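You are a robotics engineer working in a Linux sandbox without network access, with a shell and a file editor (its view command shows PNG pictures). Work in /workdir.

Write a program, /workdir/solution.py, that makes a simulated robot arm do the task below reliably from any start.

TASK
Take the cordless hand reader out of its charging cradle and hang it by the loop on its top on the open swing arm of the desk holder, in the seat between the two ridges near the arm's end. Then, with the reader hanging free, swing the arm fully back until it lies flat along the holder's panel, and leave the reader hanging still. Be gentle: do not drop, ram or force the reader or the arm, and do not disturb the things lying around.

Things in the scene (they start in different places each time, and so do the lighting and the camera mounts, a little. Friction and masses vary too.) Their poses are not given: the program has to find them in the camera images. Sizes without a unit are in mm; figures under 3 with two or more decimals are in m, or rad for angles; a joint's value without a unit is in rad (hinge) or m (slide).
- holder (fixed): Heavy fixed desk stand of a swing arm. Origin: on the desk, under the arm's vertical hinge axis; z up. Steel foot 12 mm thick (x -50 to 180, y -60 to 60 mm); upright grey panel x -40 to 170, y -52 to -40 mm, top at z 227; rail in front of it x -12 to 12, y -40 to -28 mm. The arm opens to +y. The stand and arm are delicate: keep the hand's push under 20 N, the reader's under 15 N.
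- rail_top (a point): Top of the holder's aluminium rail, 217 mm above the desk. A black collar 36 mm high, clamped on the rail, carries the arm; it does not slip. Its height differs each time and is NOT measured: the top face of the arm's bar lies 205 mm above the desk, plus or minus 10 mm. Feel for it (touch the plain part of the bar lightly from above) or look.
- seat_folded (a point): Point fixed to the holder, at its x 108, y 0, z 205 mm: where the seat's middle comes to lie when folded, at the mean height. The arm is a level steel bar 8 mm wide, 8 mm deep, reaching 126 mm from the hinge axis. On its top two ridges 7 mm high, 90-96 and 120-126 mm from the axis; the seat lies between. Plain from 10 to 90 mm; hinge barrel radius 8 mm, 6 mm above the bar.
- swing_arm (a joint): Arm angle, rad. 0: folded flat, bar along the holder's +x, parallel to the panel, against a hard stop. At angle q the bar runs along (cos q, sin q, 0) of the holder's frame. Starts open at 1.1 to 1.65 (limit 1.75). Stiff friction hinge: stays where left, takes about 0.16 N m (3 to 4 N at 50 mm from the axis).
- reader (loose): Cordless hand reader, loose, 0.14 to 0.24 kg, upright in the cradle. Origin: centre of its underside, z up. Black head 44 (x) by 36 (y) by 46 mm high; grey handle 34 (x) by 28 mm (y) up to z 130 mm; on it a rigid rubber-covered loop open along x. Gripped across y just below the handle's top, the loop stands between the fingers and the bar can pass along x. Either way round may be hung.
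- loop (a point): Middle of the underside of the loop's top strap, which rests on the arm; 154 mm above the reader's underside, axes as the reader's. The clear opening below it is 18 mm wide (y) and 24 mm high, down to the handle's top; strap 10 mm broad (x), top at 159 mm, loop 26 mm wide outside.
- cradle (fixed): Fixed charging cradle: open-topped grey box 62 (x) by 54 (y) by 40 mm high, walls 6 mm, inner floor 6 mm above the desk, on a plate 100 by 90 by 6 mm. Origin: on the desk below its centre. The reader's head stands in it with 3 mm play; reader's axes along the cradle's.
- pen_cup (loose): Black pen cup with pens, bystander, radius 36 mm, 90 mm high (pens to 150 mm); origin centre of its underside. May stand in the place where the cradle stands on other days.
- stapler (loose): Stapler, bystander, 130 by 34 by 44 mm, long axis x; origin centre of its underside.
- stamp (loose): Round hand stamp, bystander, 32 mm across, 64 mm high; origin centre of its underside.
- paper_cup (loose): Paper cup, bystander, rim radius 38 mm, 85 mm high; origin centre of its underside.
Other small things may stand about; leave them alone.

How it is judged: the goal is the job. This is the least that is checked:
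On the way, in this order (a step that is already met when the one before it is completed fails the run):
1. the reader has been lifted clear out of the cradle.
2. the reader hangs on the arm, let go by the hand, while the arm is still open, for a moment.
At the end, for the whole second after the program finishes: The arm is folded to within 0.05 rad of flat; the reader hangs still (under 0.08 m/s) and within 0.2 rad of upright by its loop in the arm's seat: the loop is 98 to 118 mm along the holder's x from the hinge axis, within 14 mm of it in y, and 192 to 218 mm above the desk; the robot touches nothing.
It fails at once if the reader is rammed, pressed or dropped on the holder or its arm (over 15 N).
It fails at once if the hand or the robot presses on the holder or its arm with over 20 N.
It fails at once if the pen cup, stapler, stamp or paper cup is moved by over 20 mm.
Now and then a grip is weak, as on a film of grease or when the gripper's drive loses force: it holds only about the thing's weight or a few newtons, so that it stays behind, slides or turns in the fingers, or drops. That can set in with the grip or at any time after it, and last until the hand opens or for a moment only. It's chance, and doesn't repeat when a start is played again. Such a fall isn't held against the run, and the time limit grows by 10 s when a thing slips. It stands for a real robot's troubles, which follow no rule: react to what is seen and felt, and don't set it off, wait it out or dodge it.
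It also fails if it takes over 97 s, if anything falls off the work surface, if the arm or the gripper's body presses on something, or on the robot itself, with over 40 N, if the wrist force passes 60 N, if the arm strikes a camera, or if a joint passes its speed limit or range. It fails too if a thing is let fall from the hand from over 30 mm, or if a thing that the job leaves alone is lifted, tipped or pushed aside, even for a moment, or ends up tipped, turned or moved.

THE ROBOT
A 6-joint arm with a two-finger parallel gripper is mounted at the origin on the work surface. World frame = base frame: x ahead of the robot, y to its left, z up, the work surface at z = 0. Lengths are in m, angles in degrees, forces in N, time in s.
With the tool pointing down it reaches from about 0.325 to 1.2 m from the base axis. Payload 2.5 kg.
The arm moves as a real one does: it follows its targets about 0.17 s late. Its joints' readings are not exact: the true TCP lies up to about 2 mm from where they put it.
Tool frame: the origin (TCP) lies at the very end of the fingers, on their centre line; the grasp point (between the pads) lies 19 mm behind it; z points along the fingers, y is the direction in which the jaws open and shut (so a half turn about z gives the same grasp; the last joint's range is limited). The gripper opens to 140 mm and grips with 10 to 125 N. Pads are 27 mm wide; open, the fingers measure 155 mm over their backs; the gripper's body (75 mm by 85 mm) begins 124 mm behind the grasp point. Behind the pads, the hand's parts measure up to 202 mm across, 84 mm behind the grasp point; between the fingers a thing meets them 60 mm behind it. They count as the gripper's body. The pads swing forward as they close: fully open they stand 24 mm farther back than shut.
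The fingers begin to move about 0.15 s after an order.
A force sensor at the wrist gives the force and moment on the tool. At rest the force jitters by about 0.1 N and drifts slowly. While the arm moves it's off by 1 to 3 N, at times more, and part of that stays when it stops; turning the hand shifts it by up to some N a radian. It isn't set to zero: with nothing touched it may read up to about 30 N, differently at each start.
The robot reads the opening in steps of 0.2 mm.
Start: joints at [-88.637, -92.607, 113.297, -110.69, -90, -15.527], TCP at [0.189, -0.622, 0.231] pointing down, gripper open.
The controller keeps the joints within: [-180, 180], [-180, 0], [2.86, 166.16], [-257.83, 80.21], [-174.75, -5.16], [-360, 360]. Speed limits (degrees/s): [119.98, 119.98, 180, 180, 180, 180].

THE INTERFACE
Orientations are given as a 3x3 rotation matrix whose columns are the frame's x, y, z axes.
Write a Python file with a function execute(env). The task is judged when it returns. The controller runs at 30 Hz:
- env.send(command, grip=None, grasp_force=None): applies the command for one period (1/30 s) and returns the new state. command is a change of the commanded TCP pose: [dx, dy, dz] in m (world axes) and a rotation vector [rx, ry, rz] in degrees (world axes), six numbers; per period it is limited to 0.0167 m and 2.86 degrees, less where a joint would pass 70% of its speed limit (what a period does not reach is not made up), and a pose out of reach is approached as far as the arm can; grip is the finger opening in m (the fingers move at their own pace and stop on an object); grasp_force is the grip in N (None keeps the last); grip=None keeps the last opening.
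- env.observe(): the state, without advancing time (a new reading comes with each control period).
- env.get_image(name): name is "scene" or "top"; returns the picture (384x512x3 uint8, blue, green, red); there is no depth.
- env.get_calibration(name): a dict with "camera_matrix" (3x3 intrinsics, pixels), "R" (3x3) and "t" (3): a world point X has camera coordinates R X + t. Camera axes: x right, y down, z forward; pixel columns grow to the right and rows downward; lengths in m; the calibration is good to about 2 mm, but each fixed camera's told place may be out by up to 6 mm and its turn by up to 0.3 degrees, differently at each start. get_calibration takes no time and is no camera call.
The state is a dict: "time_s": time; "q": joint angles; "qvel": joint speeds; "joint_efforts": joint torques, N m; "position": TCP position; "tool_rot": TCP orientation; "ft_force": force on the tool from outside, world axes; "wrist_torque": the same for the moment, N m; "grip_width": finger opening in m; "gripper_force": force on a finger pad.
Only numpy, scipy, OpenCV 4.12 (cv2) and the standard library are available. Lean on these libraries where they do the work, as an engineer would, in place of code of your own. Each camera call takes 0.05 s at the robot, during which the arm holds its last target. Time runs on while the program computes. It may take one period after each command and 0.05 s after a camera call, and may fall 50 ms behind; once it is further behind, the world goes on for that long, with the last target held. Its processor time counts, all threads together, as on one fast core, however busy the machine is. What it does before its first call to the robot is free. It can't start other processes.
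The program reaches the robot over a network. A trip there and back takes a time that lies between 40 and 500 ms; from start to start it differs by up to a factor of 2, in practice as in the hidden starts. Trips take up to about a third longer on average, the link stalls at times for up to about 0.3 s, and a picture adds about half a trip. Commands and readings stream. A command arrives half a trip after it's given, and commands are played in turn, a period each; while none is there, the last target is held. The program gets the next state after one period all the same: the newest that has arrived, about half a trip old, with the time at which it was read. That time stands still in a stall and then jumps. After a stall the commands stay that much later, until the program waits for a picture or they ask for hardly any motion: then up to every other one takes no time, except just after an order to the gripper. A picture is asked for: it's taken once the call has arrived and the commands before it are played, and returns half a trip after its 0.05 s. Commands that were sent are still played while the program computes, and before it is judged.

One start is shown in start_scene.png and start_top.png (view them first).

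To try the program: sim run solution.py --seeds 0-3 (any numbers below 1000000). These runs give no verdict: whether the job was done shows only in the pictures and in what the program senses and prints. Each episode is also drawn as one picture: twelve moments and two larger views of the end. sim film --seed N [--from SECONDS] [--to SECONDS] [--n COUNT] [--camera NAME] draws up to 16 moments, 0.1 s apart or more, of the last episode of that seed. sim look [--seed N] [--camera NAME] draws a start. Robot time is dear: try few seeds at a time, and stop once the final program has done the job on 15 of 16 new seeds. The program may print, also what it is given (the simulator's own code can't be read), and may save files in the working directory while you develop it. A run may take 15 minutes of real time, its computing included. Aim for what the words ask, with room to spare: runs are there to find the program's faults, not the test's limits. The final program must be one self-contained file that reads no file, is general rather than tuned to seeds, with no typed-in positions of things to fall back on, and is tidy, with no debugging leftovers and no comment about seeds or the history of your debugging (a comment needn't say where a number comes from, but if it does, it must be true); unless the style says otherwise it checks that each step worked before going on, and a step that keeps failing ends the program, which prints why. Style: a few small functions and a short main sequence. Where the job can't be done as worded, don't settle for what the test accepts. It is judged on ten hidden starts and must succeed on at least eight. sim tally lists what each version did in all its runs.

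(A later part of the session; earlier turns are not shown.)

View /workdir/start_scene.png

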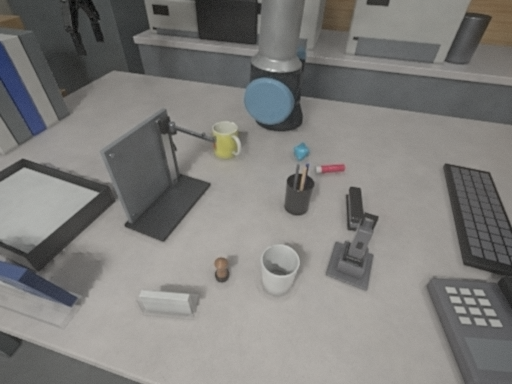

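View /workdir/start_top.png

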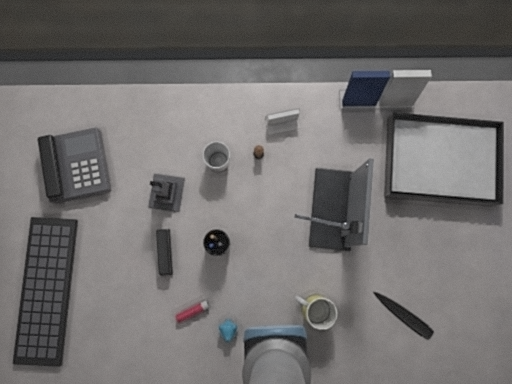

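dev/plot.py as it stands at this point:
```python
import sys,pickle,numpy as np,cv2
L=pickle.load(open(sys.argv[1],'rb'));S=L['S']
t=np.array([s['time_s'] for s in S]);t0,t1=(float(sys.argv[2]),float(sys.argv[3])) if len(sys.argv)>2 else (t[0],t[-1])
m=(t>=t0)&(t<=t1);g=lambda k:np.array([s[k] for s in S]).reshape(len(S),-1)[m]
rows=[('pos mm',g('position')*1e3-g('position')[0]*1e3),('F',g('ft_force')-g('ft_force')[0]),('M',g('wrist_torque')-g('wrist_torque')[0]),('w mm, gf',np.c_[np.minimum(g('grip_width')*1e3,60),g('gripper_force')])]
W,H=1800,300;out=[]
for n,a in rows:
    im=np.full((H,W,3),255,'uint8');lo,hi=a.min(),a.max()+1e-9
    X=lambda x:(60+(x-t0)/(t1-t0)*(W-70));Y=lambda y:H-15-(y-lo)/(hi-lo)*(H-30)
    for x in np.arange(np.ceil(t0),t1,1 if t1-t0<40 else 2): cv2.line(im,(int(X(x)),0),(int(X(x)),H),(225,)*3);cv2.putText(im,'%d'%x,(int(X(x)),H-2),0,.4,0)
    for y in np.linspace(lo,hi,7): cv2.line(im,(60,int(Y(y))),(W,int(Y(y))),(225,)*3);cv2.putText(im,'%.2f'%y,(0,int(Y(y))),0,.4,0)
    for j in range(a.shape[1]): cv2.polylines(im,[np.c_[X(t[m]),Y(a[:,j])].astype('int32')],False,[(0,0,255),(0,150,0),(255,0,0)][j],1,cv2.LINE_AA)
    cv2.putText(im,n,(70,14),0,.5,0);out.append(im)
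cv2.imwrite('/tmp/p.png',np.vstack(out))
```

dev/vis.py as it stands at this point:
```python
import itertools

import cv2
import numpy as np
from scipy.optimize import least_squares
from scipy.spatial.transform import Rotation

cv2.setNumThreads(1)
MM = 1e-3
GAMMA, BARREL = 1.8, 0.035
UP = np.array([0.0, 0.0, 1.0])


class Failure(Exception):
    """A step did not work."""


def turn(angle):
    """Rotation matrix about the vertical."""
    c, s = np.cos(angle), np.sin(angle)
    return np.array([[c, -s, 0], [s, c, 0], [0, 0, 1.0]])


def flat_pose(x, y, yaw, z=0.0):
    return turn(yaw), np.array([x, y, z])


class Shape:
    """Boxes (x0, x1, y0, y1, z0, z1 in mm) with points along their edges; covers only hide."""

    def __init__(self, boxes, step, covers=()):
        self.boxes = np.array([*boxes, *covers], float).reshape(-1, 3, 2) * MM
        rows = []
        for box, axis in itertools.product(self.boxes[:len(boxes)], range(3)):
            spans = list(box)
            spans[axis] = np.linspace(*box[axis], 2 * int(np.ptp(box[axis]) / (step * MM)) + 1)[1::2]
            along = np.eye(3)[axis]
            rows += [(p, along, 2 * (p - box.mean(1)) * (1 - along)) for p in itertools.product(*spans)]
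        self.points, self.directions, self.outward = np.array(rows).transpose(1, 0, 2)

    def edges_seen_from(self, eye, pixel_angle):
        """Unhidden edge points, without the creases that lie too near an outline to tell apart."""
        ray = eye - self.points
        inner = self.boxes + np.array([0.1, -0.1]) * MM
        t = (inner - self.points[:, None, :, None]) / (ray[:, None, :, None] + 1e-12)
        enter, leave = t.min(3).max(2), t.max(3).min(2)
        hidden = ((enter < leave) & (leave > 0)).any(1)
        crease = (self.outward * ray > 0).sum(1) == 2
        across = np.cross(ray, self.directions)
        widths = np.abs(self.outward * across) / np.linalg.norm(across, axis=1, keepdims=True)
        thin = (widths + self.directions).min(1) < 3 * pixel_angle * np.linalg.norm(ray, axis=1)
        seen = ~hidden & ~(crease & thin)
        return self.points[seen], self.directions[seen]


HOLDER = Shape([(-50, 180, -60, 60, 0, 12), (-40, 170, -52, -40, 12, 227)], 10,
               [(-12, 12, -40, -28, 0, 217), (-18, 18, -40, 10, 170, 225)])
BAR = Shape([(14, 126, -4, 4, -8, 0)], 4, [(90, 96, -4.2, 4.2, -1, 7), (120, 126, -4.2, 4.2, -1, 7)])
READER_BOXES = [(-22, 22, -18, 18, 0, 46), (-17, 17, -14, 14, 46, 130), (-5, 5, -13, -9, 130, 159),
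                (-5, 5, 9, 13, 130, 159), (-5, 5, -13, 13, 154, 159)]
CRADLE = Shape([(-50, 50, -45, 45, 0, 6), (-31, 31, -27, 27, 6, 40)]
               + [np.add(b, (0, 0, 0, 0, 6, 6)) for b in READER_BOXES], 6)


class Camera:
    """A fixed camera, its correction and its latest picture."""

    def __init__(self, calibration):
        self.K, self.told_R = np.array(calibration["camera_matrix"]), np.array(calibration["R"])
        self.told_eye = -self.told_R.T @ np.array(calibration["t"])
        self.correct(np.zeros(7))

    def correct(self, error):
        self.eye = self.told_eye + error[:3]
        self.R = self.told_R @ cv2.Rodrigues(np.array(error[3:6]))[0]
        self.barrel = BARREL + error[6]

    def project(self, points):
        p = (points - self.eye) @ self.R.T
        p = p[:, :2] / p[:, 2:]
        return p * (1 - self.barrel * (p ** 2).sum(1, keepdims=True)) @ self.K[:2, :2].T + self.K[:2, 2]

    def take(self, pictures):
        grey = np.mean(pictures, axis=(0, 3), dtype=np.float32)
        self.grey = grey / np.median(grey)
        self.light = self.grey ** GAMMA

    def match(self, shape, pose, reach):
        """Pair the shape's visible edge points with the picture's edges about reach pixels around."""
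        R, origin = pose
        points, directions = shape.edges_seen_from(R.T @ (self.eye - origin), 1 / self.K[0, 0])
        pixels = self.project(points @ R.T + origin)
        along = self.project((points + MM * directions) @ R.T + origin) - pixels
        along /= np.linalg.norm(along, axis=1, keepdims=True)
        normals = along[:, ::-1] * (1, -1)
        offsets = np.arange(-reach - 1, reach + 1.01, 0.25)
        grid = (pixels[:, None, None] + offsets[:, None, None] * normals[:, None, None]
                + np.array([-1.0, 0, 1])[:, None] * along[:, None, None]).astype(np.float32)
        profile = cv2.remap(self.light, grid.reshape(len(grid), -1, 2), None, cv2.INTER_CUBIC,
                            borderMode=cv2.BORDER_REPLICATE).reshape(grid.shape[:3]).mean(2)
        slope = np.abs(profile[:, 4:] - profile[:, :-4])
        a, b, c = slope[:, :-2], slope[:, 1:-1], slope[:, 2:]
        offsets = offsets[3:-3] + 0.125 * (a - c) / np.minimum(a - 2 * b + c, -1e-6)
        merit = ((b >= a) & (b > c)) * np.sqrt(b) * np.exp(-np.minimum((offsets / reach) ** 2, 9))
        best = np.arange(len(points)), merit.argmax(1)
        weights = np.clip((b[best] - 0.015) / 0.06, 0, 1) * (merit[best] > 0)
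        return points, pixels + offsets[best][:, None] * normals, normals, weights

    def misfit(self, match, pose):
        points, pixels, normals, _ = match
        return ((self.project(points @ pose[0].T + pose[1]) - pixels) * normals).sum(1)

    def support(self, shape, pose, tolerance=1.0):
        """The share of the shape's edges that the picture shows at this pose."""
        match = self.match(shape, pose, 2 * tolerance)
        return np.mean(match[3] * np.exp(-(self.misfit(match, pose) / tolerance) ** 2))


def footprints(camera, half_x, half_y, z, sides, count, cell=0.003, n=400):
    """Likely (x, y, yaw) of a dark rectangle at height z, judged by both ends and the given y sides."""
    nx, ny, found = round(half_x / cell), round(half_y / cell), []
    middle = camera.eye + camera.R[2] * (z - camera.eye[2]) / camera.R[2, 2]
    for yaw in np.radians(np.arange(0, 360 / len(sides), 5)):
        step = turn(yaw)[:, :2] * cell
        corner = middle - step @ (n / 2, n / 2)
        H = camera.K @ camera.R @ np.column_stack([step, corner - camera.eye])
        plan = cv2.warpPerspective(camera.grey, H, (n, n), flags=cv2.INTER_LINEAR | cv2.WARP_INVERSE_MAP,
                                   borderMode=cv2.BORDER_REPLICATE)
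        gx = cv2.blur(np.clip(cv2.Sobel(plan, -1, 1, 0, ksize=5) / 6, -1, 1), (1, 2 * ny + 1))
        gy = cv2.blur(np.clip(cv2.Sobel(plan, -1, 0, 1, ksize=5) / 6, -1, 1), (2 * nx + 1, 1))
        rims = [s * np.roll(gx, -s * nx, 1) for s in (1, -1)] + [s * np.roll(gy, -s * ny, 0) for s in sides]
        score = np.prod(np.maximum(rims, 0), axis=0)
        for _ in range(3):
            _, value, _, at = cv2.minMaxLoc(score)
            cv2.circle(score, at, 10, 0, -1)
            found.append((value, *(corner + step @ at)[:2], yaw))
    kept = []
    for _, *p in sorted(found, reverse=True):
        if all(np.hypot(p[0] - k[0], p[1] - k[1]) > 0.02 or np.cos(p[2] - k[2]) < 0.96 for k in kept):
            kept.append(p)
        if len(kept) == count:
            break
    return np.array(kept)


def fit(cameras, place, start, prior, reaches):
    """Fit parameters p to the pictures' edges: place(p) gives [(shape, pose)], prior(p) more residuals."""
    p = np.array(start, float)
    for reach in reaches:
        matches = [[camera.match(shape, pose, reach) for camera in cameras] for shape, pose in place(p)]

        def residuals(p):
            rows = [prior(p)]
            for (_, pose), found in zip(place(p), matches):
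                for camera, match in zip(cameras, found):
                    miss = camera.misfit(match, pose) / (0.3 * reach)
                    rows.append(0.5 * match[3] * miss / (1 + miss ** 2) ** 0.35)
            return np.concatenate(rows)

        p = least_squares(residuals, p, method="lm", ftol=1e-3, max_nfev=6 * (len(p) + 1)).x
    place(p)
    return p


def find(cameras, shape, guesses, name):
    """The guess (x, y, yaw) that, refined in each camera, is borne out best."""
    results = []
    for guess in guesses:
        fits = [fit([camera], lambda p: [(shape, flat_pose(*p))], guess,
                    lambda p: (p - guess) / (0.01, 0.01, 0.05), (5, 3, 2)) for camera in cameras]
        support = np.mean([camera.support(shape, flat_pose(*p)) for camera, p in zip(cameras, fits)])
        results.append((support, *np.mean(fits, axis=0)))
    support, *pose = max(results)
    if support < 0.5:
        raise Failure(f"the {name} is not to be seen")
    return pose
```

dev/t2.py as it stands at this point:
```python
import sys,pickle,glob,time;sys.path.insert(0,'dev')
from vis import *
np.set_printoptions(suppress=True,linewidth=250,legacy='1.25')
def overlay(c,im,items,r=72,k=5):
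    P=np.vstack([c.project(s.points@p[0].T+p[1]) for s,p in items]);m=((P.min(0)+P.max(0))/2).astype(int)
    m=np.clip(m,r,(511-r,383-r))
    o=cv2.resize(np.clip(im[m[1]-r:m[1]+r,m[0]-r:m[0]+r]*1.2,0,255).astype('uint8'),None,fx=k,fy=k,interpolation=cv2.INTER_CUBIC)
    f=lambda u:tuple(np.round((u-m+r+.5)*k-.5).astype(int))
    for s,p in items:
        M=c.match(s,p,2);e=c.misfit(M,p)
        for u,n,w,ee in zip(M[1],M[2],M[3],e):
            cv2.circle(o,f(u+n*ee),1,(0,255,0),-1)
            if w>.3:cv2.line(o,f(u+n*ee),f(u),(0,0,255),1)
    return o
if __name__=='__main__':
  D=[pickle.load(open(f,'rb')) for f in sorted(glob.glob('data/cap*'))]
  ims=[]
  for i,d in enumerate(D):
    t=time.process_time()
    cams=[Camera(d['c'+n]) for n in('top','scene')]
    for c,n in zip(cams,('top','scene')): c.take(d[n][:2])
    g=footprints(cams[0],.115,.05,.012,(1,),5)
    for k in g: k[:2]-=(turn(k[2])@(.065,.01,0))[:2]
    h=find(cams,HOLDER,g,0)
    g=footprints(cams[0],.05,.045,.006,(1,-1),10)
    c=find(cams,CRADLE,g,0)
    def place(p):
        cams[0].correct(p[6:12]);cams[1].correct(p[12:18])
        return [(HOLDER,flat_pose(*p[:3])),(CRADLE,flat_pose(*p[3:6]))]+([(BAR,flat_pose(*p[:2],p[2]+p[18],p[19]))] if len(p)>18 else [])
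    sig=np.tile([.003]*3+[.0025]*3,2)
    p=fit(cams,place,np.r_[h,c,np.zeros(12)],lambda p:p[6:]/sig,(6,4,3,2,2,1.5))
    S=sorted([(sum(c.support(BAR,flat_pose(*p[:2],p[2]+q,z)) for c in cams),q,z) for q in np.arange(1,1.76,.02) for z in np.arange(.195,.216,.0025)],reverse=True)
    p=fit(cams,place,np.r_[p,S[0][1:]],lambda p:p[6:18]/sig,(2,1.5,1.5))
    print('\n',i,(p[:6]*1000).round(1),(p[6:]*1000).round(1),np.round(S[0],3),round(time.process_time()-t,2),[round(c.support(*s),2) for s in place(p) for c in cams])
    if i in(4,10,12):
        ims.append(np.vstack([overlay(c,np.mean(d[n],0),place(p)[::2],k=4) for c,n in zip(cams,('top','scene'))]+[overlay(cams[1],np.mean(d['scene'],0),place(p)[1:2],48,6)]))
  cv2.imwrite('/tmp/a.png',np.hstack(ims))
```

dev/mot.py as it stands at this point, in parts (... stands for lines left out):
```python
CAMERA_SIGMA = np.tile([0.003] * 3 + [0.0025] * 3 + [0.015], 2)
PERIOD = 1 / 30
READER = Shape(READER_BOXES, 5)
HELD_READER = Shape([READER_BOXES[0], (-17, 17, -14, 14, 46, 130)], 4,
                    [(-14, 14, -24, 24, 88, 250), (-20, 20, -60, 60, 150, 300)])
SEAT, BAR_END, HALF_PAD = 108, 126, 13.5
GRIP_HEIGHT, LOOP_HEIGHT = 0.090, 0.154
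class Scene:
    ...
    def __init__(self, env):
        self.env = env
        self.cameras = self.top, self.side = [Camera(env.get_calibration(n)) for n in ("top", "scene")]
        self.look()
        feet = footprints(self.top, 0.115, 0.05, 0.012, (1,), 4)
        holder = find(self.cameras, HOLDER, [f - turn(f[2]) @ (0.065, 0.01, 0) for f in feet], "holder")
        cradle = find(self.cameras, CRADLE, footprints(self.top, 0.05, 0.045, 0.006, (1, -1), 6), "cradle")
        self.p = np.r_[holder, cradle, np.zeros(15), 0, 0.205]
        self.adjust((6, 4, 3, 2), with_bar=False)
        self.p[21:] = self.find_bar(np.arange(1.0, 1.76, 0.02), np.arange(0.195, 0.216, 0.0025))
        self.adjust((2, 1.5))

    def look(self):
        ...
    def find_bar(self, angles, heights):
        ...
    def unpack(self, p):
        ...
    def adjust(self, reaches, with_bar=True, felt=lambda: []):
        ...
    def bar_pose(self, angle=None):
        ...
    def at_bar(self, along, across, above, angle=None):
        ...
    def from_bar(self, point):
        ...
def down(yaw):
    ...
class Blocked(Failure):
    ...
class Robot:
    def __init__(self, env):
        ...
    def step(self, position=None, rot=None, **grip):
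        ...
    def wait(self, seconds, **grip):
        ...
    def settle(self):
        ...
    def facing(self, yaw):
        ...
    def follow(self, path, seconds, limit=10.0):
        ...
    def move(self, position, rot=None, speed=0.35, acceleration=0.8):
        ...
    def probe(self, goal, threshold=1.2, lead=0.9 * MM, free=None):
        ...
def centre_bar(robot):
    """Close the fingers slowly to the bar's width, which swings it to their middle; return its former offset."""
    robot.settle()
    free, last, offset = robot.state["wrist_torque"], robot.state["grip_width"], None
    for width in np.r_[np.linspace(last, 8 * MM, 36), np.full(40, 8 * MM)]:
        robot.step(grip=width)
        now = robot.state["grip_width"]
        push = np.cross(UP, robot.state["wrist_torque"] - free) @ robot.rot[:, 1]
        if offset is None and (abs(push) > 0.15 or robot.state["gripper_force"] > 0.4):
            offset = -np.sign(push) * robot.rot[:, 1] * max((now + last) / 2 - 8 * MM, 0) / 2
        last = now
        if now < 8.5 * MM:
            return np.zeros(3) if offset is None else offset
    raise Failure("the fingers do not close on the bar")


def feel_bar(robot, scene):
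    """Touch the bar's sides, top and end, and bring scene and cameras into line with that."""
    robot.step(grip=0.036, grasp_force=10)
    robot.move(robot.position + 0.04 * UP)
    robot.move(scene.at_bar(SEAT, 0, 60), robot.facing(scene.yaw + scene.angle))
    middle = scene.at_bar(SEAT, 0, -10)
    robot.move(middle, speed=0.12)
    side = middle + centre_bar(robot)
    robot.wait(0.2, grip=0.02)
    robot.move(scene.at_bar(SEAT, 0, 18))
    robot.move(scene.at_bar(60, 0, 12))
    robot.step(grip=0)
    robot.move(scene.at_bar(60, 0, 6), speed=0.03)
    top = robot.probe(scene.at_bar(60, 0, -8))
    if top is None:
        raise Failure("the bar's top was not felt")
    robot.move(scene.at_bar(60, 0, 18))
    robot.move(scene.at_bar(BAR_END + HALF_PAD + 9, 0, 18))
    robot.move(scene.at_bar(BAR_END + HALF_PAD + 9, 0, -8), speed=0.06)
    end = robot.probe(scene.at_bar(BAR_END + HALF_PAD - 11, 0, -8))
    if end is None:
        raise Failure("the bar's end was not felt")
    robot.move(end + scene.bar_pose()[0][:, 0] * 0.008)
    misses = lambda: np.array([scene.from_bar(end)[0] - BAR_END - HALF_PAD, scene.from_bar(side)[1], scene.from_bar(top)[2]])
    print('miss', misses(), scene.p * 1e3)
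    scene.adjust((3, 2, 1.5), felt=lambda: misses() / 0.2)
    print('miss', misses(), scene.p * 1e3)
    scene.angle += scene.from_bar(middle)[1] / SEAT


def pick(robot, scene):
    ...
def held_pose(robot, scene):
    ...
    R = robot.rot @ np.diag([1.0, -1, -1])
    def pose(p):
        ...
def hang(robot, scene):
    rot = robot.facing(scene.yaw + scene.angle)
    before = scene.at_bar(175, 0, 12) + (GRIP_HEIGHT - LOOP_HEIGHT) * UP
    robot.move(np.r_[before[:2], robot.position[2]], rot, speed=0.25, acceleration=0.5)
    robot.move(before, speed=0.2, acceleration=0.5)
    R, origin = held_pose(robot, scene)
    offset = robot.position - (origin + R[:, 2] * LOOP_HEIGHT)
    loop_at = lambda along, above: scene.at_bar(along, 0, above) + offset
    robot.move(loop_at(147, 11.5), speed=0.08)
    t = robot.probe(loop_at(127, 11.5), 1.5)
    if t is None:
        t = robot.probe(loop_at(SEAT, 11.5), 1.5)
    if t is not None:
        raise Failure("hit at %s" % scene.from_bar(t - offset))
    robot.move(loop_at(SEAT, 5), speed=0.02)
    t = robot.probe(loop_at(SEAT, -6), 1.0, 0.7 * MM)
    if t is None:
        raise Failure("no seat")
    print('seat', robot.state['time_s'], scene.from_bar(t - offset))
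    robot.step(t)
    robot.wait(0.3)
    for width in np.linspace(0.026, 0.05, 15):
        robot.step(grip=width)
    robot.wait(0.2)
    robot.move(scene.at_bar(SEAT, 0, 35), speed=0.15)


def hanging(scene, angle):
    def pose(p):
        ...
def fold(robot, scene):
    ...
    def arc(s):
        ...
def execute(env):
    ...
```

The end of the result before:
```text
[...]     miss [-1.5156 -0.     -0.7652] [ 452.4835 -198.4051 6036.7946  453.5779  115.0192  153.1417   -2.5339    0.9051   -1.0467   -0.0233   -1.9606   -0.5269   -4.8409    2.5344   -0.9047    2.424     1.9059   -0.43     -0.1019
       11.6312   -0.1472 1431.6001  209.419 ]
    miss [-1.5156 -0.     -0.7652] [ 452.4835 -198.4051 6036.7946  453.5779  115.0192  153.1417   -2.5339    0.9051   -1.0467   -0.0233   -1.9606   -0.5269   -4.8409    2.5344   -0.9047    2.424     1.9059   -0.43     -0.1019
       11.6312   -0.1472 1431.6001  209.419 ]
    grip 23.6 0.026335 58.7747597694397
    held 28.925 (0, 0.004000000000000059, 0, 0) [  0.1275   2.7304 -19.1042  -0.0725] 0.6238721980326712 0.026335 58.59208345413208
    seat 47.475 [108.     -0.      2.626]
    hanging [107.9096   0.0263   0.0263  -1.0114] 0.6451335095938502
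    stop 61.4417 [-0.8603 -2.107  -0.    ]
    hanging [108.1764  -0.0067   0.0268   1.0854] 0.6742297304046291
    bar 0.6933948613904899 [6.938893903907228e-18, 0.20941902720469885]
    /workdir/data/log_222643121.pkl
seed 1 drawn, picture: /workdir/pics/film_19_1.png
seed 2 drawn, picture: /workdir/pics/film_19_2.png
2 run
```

```bash
cd /workdir; python3 - <<'E'
s=open('dev/vis.py').read()
s=s.replace('''            rows = [prior(p)]
            for (_, pose), found in zip(place(p), matches):''','''            rows = []
            for (_, pose), found in zip(place(p), matches):''').replace("return np.concatenate(rows)","return np.concatenate([*rows, prior(p)])")
open('dev/vis.py','w').write(s)
E
cat > dev/replay.py <<'E'
import sys,pickle;sys.path.insert(0,'dev')
from t2 import overlay
exec(open('dev/vis.py').read()+open('dev/mot.py').read())
np.set_printoptions(suppress=True, linewidth=200, precision=2, legacy='1.25')
ims=[]
for f in sys.argv[1:]:
    L=pickle.load(open(f,'rb'))
    class E:
        i=0;k=0
        def observe(s): return L['S'][max(s.i-1,0)]
        def send(s,c,**k): s.i+=1;return L['S'][s.i-1]
        def get_calibration(s,n): return L['cal'][n]
        def get_image(s,n): s.k+=1;return L['I'][s.k-1][1]
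    e=E();sc=Scene(e);r=Robot(e);feel_bar(r,sc)
    st=L['I'][2][2];r.position,r.rot=st['position'],st['tool_rot'];r.settle=lambda:0
    ps=held_pose(r,sc)
    ims.append(overlay(sc.side,L['I'][2][1].astype(float),[(HELD_READER,ps),(BAR,sc.bar_pose())],50,8))
cv2.imwrite('/tmp/a.png',np.hstack(ims))
E
python3 dev/replay.py data/log_222624898.pkl data/log_222643121.pkl; python3 dev/plot.py data/log_222643121.pkl
```

View /tmp/a.png

View /workdir/pics/film_19_2.png

View /tmp/p.png

```text
bar 0.8167174653632727 [1.2800000000000002, 0.2025]
miss [-3.22  1.9  -1.22] [ 470.4  -150.63  269.52  488.31  137.84 2678.93    1.3    -2.19   -0.52    3.16    1.65   -1.06   -0.75   -1.3     2.19    3.13    0.18   -2.35    2.13    2.62   -0.3  1275.99  203.76]
miss [-0.02  0.01 -0.03] [ 468.7  -153.79  269.82  486.62  134.98 2678.56   -0.01   -3.89   -0.34    4.15    1.29   -0.72   -0.69   -2.51   -0.03    2.55    0.54   -2.55    1.28    1.39   -1.02 1278.08  202.58]
held 19.5833 (0, 0.006000000000000061, -0.05, 0) [ 1.13  6.65 -2.78 -0.05] 0.6571997317015641 0.0 0.0
bar 0.8696636026941247 [1.4200000000000004, 0.21000000000000002]
miss [-1.52 -0.   -0.77] [ 452.48 -198.41 6036.79  453.58  115.02  153.14   -2.53    0.91   -1.05   -0.02   -1.96   -0.53   -4.84    2.53   -0.9     2.42    1.91   -0.43   -0.1    11.63   -0.15 1431.6   209.42]
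miss [-0.01 -0.   -0.02] [ 451.98 -199.83 6037.41  453.09  113.72  154.06   -2.91    0.22   -1.12    0.44   -2.08   -0.45   -4.72    2.26   -1.89    2.05    2.09   -0.54   -0.42   10.13   -0.56 1431.58  208.67]
held 18.9667 (0, 0.004000000000000059, 0, 0) [  1.37   2.53 -19.59   0.09] 0.6169122541495992 0.0 2.521971188843648
```

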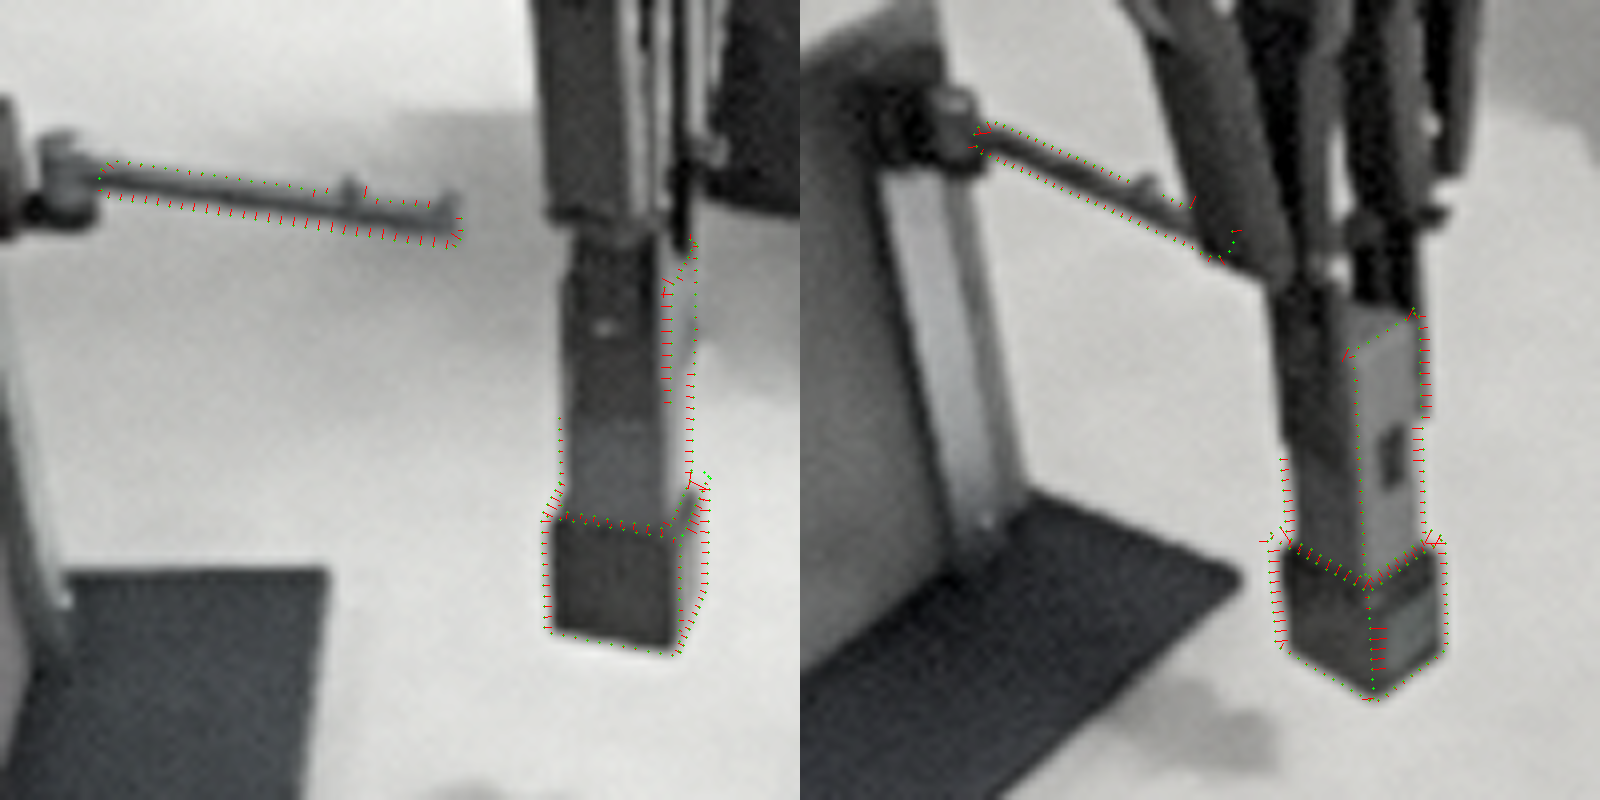

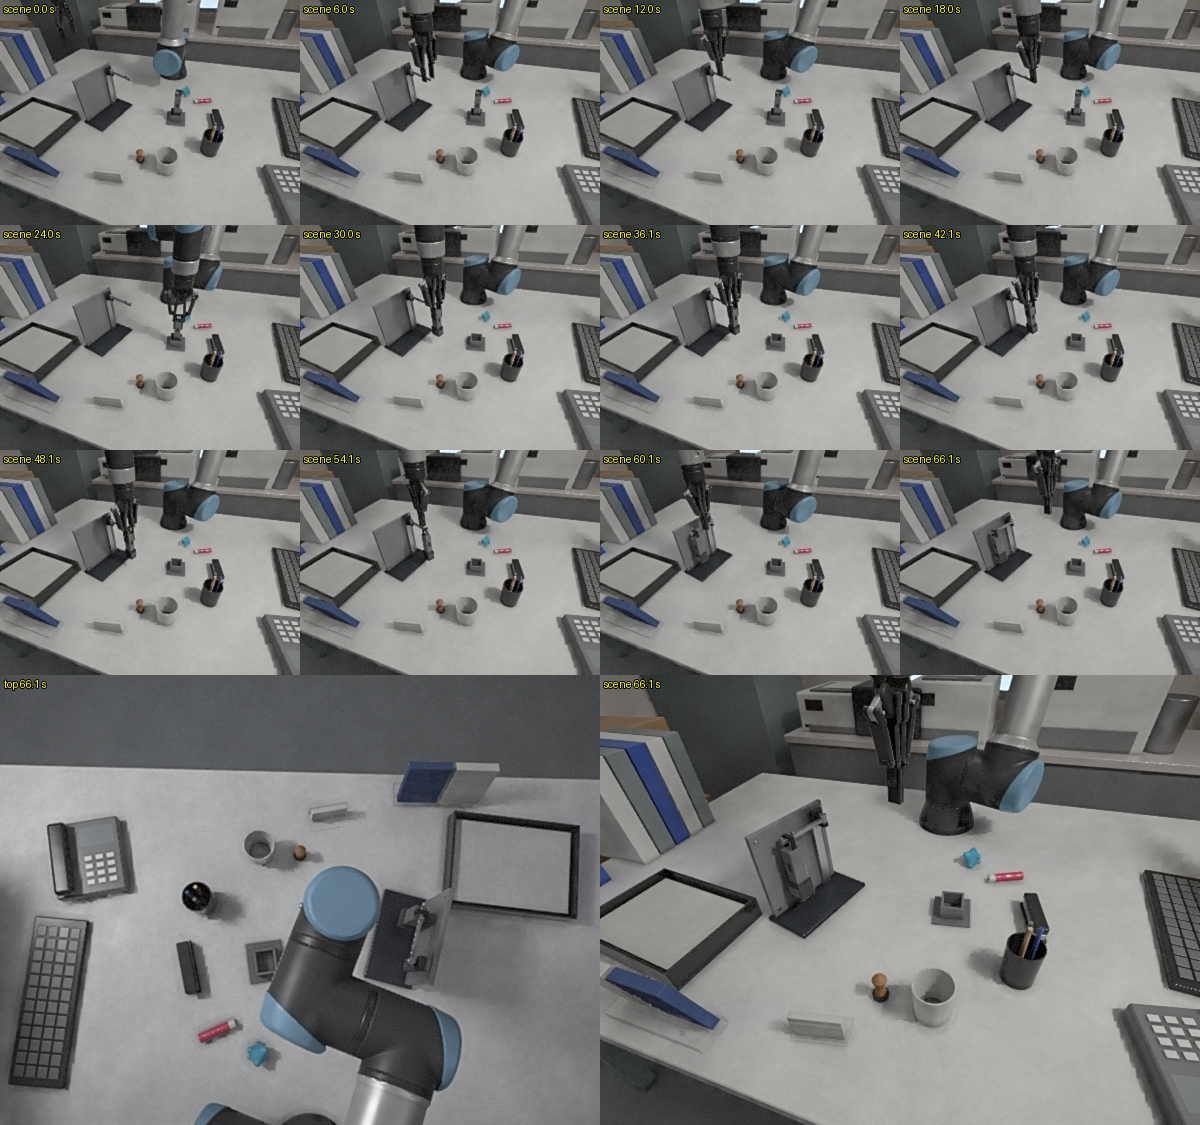

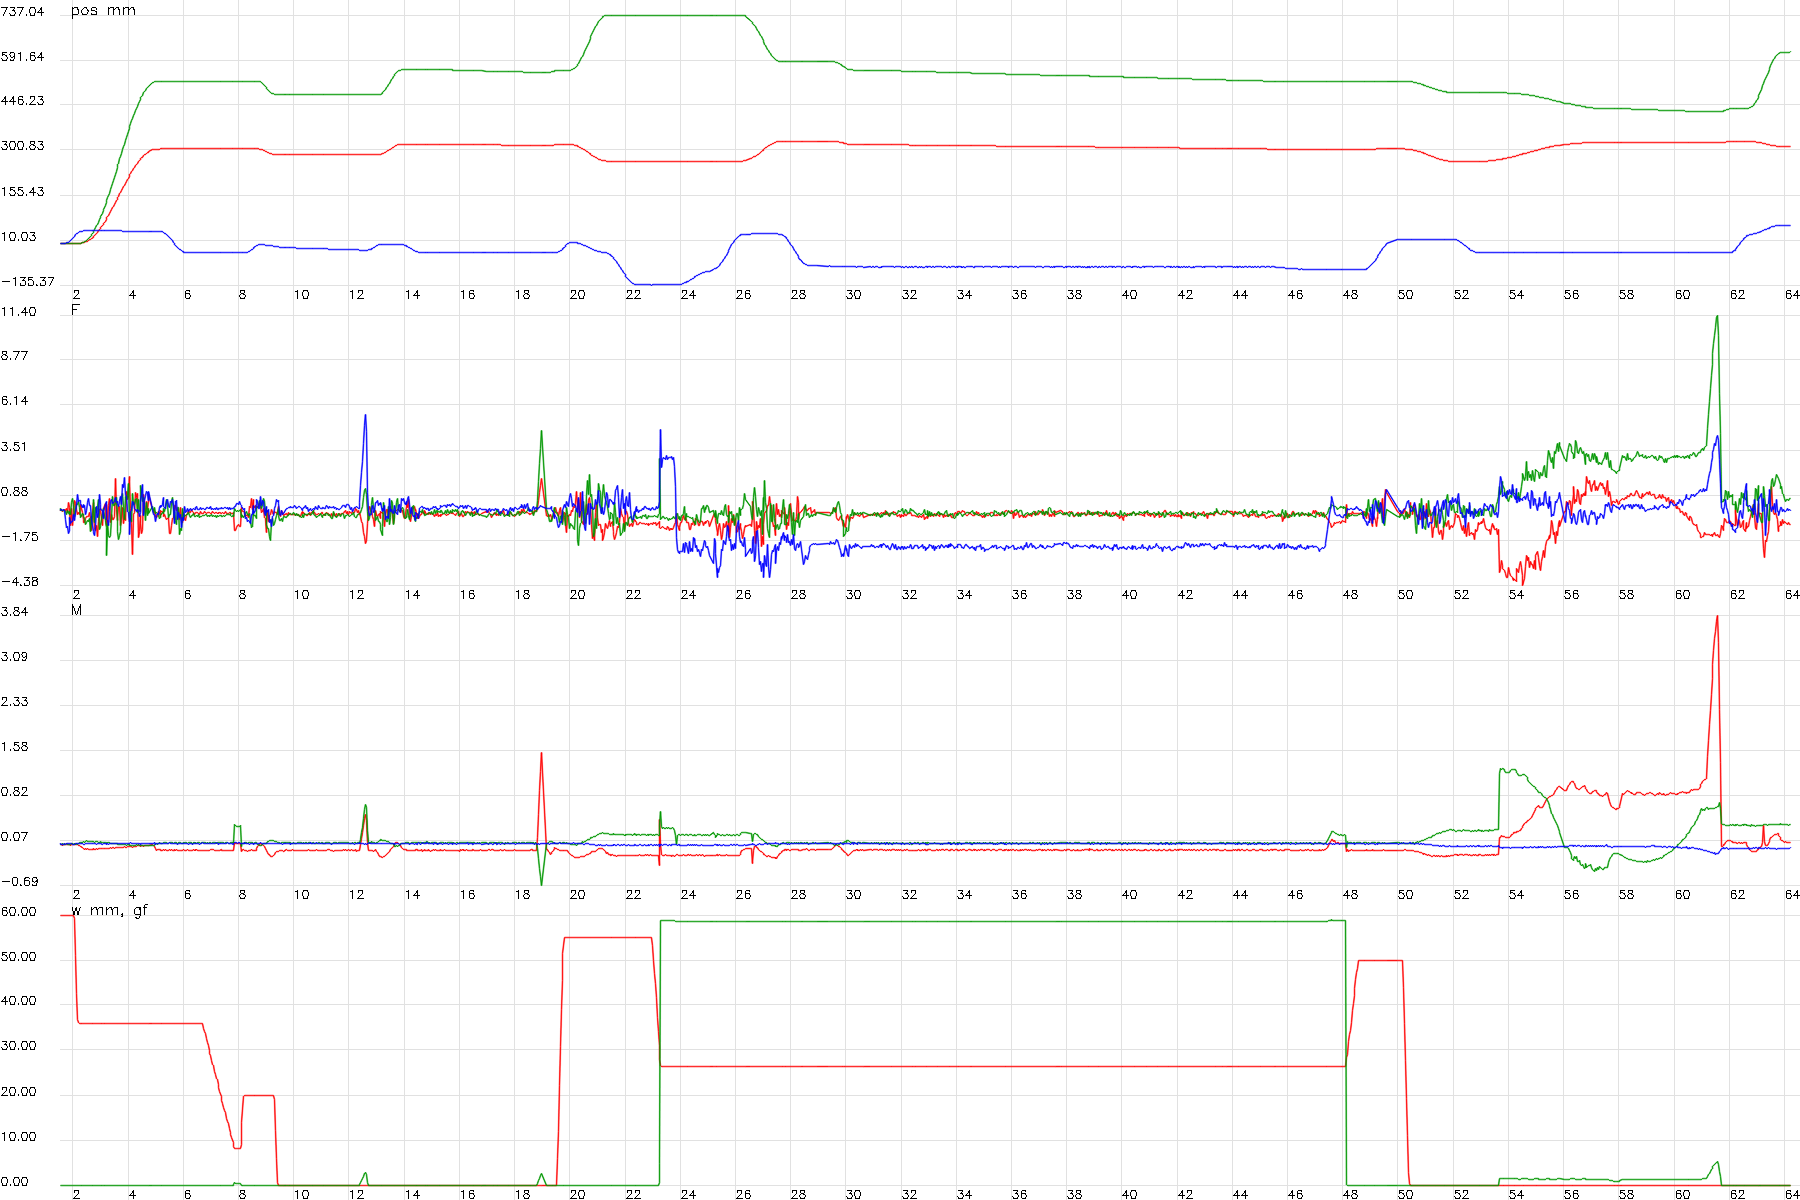

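```bash
cd /workdir; python3 - <<'E'
s=open('dev/vis.py').read()
s=s.replace('''        slope = np.abs(profile[:, 4:] - profile[:, :-4])
''','''        rise = profile[:, 4:] - profile[:, :-4]
        slope = np.abs(rise)
''').replace('''        return points, pixels + offsets[best][:, None] * normals, normals, weights''','''        shift = offsets[best] + GLARE * np.sign(rise[:, 1:-1][best])
        return points, pixels + shift[:, None] * normals, normals, weights''').replace("GAMMA, BARREL = 1.8, 0.035","GAMMA, BARREL, GLARE = 1.8, 0.035, 0.0")
open('dev/vis.py','w').write(s)
E
cat > dev/t4.py <<'E'
import sys,pickle,glob
exec(open('dev/vis.py').read()+open('dev/mot.py').read().replace("print(","(lambda *a:0)("))
np.set_printoptions(suppress=True, linewidth=200, precision=2, legacy='1.25')
D=[pickle.load(open(f,'rb')) for f in sorted(glob.glob('data/cap*'))]
GAMMA,GLARE,BARREL=map(float,sys.argv[1:4])
P=[];R=[]
for d in D:
    class E:
        def get_calibration(s,n): return d['c'+n]
        def get_image(s,n): return d[n][0]
    sc=Scene(E());P.append(sc.p[6:21]*1e3);e=[]
    for s,ps in sc.unpack(sc.p):
      for cc in sc.cameras:
        m=cc.match(s,ps,1.5);e.append(np.median(np.abs(cc.misfit(m,ps))[m[3]>.9]))
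    R.append(e)
H=[]
for f in sorted(glob.glob('data/log_2226*')):
    L=pickle.load(open(f,'rb'))
    class E:
        i=0;k=0
        def observe(s): return L['S'][max(s.i-1,0)]
        def send(s,c,**k): s.i+=1;return L['S'][s.i-1]
        def get_calibration(s,n): return L['cal'][n]
        def get_image(s,n): s.k+=1;return L['I'][s.k-1][1]
    e=E();sc=Scene(e);r=Robot(e);feel_bar(r,sc)
    st=L['I'][2][2];r.position,r.rot=st['position'],st['tool_rot'];r.settle=lambda:0
    ps=held_pose(r,sc);m=sc.side.match(HELD_READER,ps,1.5)
    H.append([(ps[1]-r.position)[2]*1e3+90,np.median(np.abs(sc.side.misfit(m,ps))[m[3]>.9])])
print(sys.argv[1:],np.mean(P,0).round(1),np.mean(R,0),np.ravel(H))
E
export OMP_NUM_THREADS=1; for g in 1 1.8 2.6; do for e in 0 0.2 0.4 0.6; do python3 dev/t4.py $g $e 0.03 & done; wait; done | sort
```

```text
['1', '0', '0.03'] [-0.7 -0.2  2.6 -0.  -0.2 -0.1  3.7  0.7  0.2  0.6  0.  -0.7  0.1  4.1 -0.4] [0.19 0.26 0.25 0.33 0.18 0.3 ] [7.5  0.47 2.81 0.46]
['1', '0.2', '0.03'] [-0.3 -0.1  0.3  0.1 -0.   0.1 -0.6  0.3  0.1  0.1  0.  -0.7 -0.1  0.7 -0. ] [0.22 0.19 0.34 0.3  0.24 0.2 ] [7.   0.44 2.57 0.59]
['1', '0.4', '0.03'] [ 0.2 -0.  -2.1  0.2 -0.1  0.3 -5.  -0.2  0.  -0.3  0.2 -0.5 -0.2 -3.3  0.3] [0.31 0.17 0.49 0.31 0.41 0.15] [6.12 0.46 2.41 0.48]
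['1', '0.6', '0.03'] [ 0.6  0.  -3.8  0.4 -0.1  0.3 -7.7 -0.6 -0.  -0.8  0.4 -0.3 -0.3 -7.5  0.5] [0.45 0.18 0.64 0.37 0.53 0.23] [5.76 0.33 2.23 0.35]
['1.8', '0', '0.03'] [-0.5 -0.1  1.2 -0.  -0.1 -0.2  1.2  0.5  0.1  0.3  0.  -0.8  0.2  2.5 -0.2] [0.22 0.21 0.3  0.29 0.23 0.24] [6.77 0.52 2.62 0.5 ]
['1.8', '0.2', '0.03'] [-0.  -0.  -1.2  0.1 -0.   0.  -3.3  0.   0.  -0.2  0.2 -0.6 -0.  -1.7  0.2] [0.29 0.17 0.42 0.29 0.38 0.15] [5.85 0.45 2.43 0.46]
['1.8', '0.4', '0.03'] [ 0.5  0.1 -3.4  0.3 -0.1  0.2 -7.2 -0.5 -0.1 -0.6  0.4 -0.4 -0.2 -6.3  0.4] [0.4  0.16 0.54 0.34 0.5  0.17] [5.46 0.38 2.43 0.38]
['1.8', '0.6', '0.03'] [  1.    0.2  -4.4   0.3   0.    0.2  -8.8  -1.   -0.2  -1.2   0.6  -0.   -0.2 -10.4   0.6] [0.53 0.18 0.72 0.45 0.59 0.31] [4.27 0.39 2.71 0.37]
['2.6', '0', '0.03'] [-0.2 -0.  -0.2  0.1 -0.  -0.2 -1.1  0.2  0.   0.   0.3 -0.8  0.2 -0.   0. ] [0.27 0.19 0.36 0.27 0.31 0.17] [5.57 0.5  2.47 0.49]
['2.6', '0.2', '0.03'] [ 0.3  0.1 -2.5  0.3 -0.  -0.  -5.5 -0.3 -0.1 -0.4  0.5 -0.5  0.  -4.6  0.3] [0.35 0.16 0.49 0.31 0.43 0.12] [5.3  0.3  2.47 0.35]
['2.6', '0.4', '0.03'] [ 0.9  0.2 -4.   0.5  0.   0.  -8.4 -0.9 -0.2 -0.9  0.8 -0.1 -0.  -8.9  0.6] [0.46 0.15 0.63 0.39 0.53 0.24] [4.76 0.37 2.4  0.33]
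Traceback (most recent call last):
  File "/workdir/dev/t4.py", line 11, in <module>
    sc=Scene(E());P.append(sc.p[6:21]*1e3);e=[]
  File "<string>", line 199, in __init__
  File "<string>", line 177, in find
Failure: the cradle is not to be seen
```

```bash
cd /workdir; python3 - <<'E'
s=open('dev/vis.py').read()
s=s.replace("GAMMA, BARREL, GLARE = 1.8, 0.035, 0.0","BARREL = 0.03\nGLARE = {'top': 0.1, 'scene': 0.4}").replace("\n        self.light = self.grey ** GAMMA","").replace("self.light","self.grey").replace("+ GLARE *","+ self.glare *")
s=s.replace("def __init__(self, calibration):\n","def __init__(self, env, name):\n        calibration, self.glare = env.get_calibration(name), GLARE[name]\n")
open('dev/vis.py','w').write(s)
s=open('dev/mot.py').read()
s=s.replace("Camera(env.get_calibration(n))","Camera(env, n)").replace("offset = -np.sign","offset = np.sign")
s=s.replace("print('miss', misses(), scene.p * 1e3)\n    scene.adj","print('miss', misses())\n    scene.adj").replace("    print('miss', misses(), scene.p * 1e3)\n","")
s=s.replace('''    loop_at =''','''    if offset[2] < GRIP_HEIGHT - LOOP_HEIGHT + 0.003:
        offset[2] = GRIP_HEIGHT - LOOP_HEIGHT
    loop_at =''').replace('''    t = robot.probe(loop_at(127, 11.5), 1.5)
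    if t is None:
        t = robot.probe(loop_at(SEAT, 11.5), 1.5)
''','''    t = robot.probe(loop_at(126, 11.5), 1.5)
''').replace('''    robot.move(loop_at(SEAT, 5), speed''','''    robot.move(loop_at(SEAT, 11.5), speed=0.02)
    robot.move(loop_at(SEAT, 5), speed''')
open('dev/mot.py','w').write(s)
E
python3 dev/replay.py data/log_222624898.pkl data/log_222643121.pkl; cat dev/vis.py dev/mot.py dev/log.py > dev/x.py; sim run dev/x.py --seeds 3-10
```

```text
bar 0.8604102914105307 [1.2800000000000002, 0.2025]
miss [-2.98 -1.9  -0.74]
held 19.5833 (0, 0.0020000000000000573, -0.05, 0) [  1.89   3.32 -10.86   0.02] 0.7190666294539512 0.0 0.0
bar 0.8767025485395705 [1.4200000000000004, 0.21000000000000002]
miss [-2.26  0.   -0.52]
held 18.9667 (0, 0.0020000000000000573, 0, 0) [  1.2    1.88 -16.91   0.07] 0.630867696421355 0.0 2.521971188843648
seed 3: ran (55.68 s, 1.38 s of it while the program computed)
  peaks (forces smoothed over 0.04 s; joint_speed as a share of its limit): {'wrist_N': 11.66, 'joint_speed': 0.37}
  printed:
    bar 0.8302552300854611 [1.1600000000000001, 0.2025]
    miss [ 1.2978  0.2365 -0.8387]
    grip 22.575 0.026335 58.81313681602478
    held 28.6333 (0, 0.0020000000000000573, 0, 0) [-1.249   1.8117 -8.264  -0.2243] 0.6573594640734689 0.026335 58.56113076210022
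    seat 41.5083 [108.     -0.      0.471]
    hanging [108.8424   0.0231   0.0277  -1.5439] 0.7327463429759894
    stop 53.6917 [-1.1324 -0.5598 -0.    ]
    Stopped: the hand met something on its way
    /workdir/data/log_222826328.pkl
seed 4: ran (56.55 s, 1.35 s of it while the program computed)
  peaks (forces smoothed over 0.04 s; joint_speed as a share of its limit): {'wrist_N': 10.56, 'joint_speed': 0.5}
  printed:
    bar 0.8140209802007696 [1.4400000000000004, 0.2025]
    miss [ 0.1256 -2.2403 -1.2814]
    grip 22.7667 0.026564 58.919466733932495
    held 28.1667 (0, 0.0020000000000000573, -0.05, 0) [ -0.7873   3.0513 -31.6764  -0.1798] 0.5241995783074991 0.026564 58.549895882606506
    seat 41.3417 [108.       0.       0.2681]
    hanging [106.2206   0.0211   0.0314  -1.5862] 0.6530196775952671
    stop 54.5083 [-1.1556 -0.4276 -0.    ]
    Stopped: the hand met something on its way
    /workdir/data/log_222825641.pkl
seed 5: ran (55.88 s, 1.33 s of it while the program computed)
  peaks (forces smoothed over 0.04 s; joint_speed as a share of its limit): {'wrist_N': 11.18, 'joint_speed': 0.38}
  printed:
    bar 0.8660846872099035 [1.1400000000000001, 0.2025]
    miss [ 0.552   0.     -1.4123]
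    grip 22.875 0.026564 58.90980005264282
    held 28.1833 (0, 0.0020000000000000573, 0, 0) [ -1.7559   4.1685 -13.0571  -0.3617] 0.6397021123522009 0.026564 58.571428656578064
    seat 41.2917 [108.       0.       0.1376]
    hanging [107.0283   0.0318   0.0346  -1.2284] 0.662101452150457
    stop 53.6083 [-1.1837 -0.268  -0.    ]
    Stopped: the hand met something on its way
    /workdir/data/log_222824632.pkl
seed 6: ran (59.28 s, 1.28 s of it while the program computed)
  peaks (forces smoothed over 0.04 s; joint_speed as a share of its limit): {'wrist_N': 11.23, 'joint_speed': 0.37}
  printed:
    bar 0.8344825751472994 [1.6400000000000006, 0.20750000000000002]
    miss [ 0.6702  0.     -1.3373]
    grip 23.2917 0.026564 58.85191261768341
    held 29.375 (0, 0.0020000000000000573, 0, 0) [-0.939   2.562  -8.7449 -0.101 ] 0.6487967382847607 0.026564 58.566741943359375
    seat 42.95 [108.      -0.       0.5668]
    hanging [106.651    0.0311  -0.001   -1.0691] 0.6908498572410164
    stop 57.2333 [-1.0452 -1.0556 -0.    ]
    Stopped: the hand met something on its way
    /workdir/data/log_222829446.pkl
seed 7: ran (60.93 s, 1.47 s of it while the program computed)
  peaks (forces smoothed over 0.04 s; joint_speed as a share of its limit): {'wrist_N': 11.03, 'joint_speed': 0.59}
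  printed:
    bar 0.9032567491714804 [1.2600000000000002, 0.21250000000000002]
    miss [ 1.0907 -2.4692 -0.4011]
    grip 23.1 0.026335 58.83731245994568
    held 28.8083 (0, 0.004000000000000059, 0, 0) [ -0.1022   2.3062 -13.8206  -0.1351] 0.5282551665657341 0.026335 58.53847682476044
    seat 42.6167 [108.       0.       0.5563]
    hanging [108.0916   0.0203   0.0336  -1.0968] 0.6150685262360079
    stop 56.1917 [-1.1176 -0.6436 -0.    ]
    hanging [106.868   -0.0177   0.0187   0.8026] 0.5090114133823715
    bar 0.6811967804564026 [6.938893903907228e-18, 0.21152738227994536]
    /workdir/data/log_222874796.pkl
seed 8: ran (57.09 s, 1.42 s of it while the program computed)
  peaks (forces smoothed over 0.04 s; joint_speed as a share of its limit): {'wrist_N': 12.37, 'joint_speed': 0.36}
  printed:
    bar 0.7235822286495464 [1.5800000000000005, 0.2]
    miss [ 1.7936  1.3815 -0.1573]
    grip 22.6167 0.026335 58.837990164756775
    held 28.6083 (0, 0.0020000000000000573, 0, 0) [-1.5174  2.2274  5.3456 -0.0729] 0.7790392261826063 0.026335 58.57538938522339
    seat 41.5417 [108.       0.       0.8422]
    hanging [109.9459   0.0256   0.0153   0.1031] 0.7301779102606402
    stop 55.1083 [-1.118  -0.6414 -0.    ]
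    Stopped: the hand met something on its way
    /workdir/data/log_222875265.pkl
seed 9: ran (61.3 s, 1.45 s of it while the program computed)
  peaks (forces smoothed over 0.04 s; joint_speed as a share of its limit): {'wrist_N': 11.86, 'joint_speed': 0.37}
  printed:
    bar 0.8447603454847052 [1.4800000000000004, 0.21250000000000002]
    miss [-2.706   1.8395 -0.1922]
    grip 24.575 0.026335 58.82297158241272
    held 30.5833 (0, 0.0020000000000000573, 0, 0) [-1.6253  2.9025  0.846  -0.1201] 0.7351195222203025 0.026335 58.56117010116577
    seat 45.0667 [108.      -0.       0.8684]
    hanging [108.3478   0.034    0.0098  -0.8725] 0.7369042685575099
    stop 59.1083 [-1.1052 -0.7142 -0.    ]
    Stopped: the hand met something on its way
    /workdir/data/log_222879146.pkl
seed 10: ran (58.33 s, 1.45 s of it while the program computed)
  peaks (forces smoothed over 0.04 s; joint_speed as a share of its limit): {'wrist_N': 11.09, 'joint_speed': 0.4}
  printed:
    bar 0.7562059901374607 [1.4000000000000004, 0.1975]
    miss [-2.8478 -0.2938 -1.4966]
    grip 24.4083 0.026335 58.90383839607239
    held 30.6083 (0, 0.004000000000000059, 0, 0) [ -1.866    4.3972 -14.0422  -0.2775] 0.6086351283648613 0.026335 58.53620231151581
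    seat 43.3 [108.      -0.       0.4819]
    hanging [106.6045   0.0244   0.033   -1.4975] 0.6116286084060251
    stop 56.3667 [-1.1326 -0.5584 -0.    ]
    Stopped: the hand met something on its way
    /workdir/data/log_222878520.pkl
seed 3 drawn, picture: /workdir/pics/film_27_3.png
seed 4 drawn, picture: /workdir/pics/film_27_4.png
seed 5 drawn, picture: /workdir/pics/film_27_5.png
seed 6 drawn, picture: /workdir/pics/film_27_6.png
seed 7 drawn, picture: /workdir/pics/film_27_7.png
seed 8 drawn, picture: /workdir/pics/film_27_8.png
seed 9 drawn, picture: /workdir/pics/film_27_9.png
seed 10 drawn, picture: /workdir/pics/film_27_10.png
8 run
```

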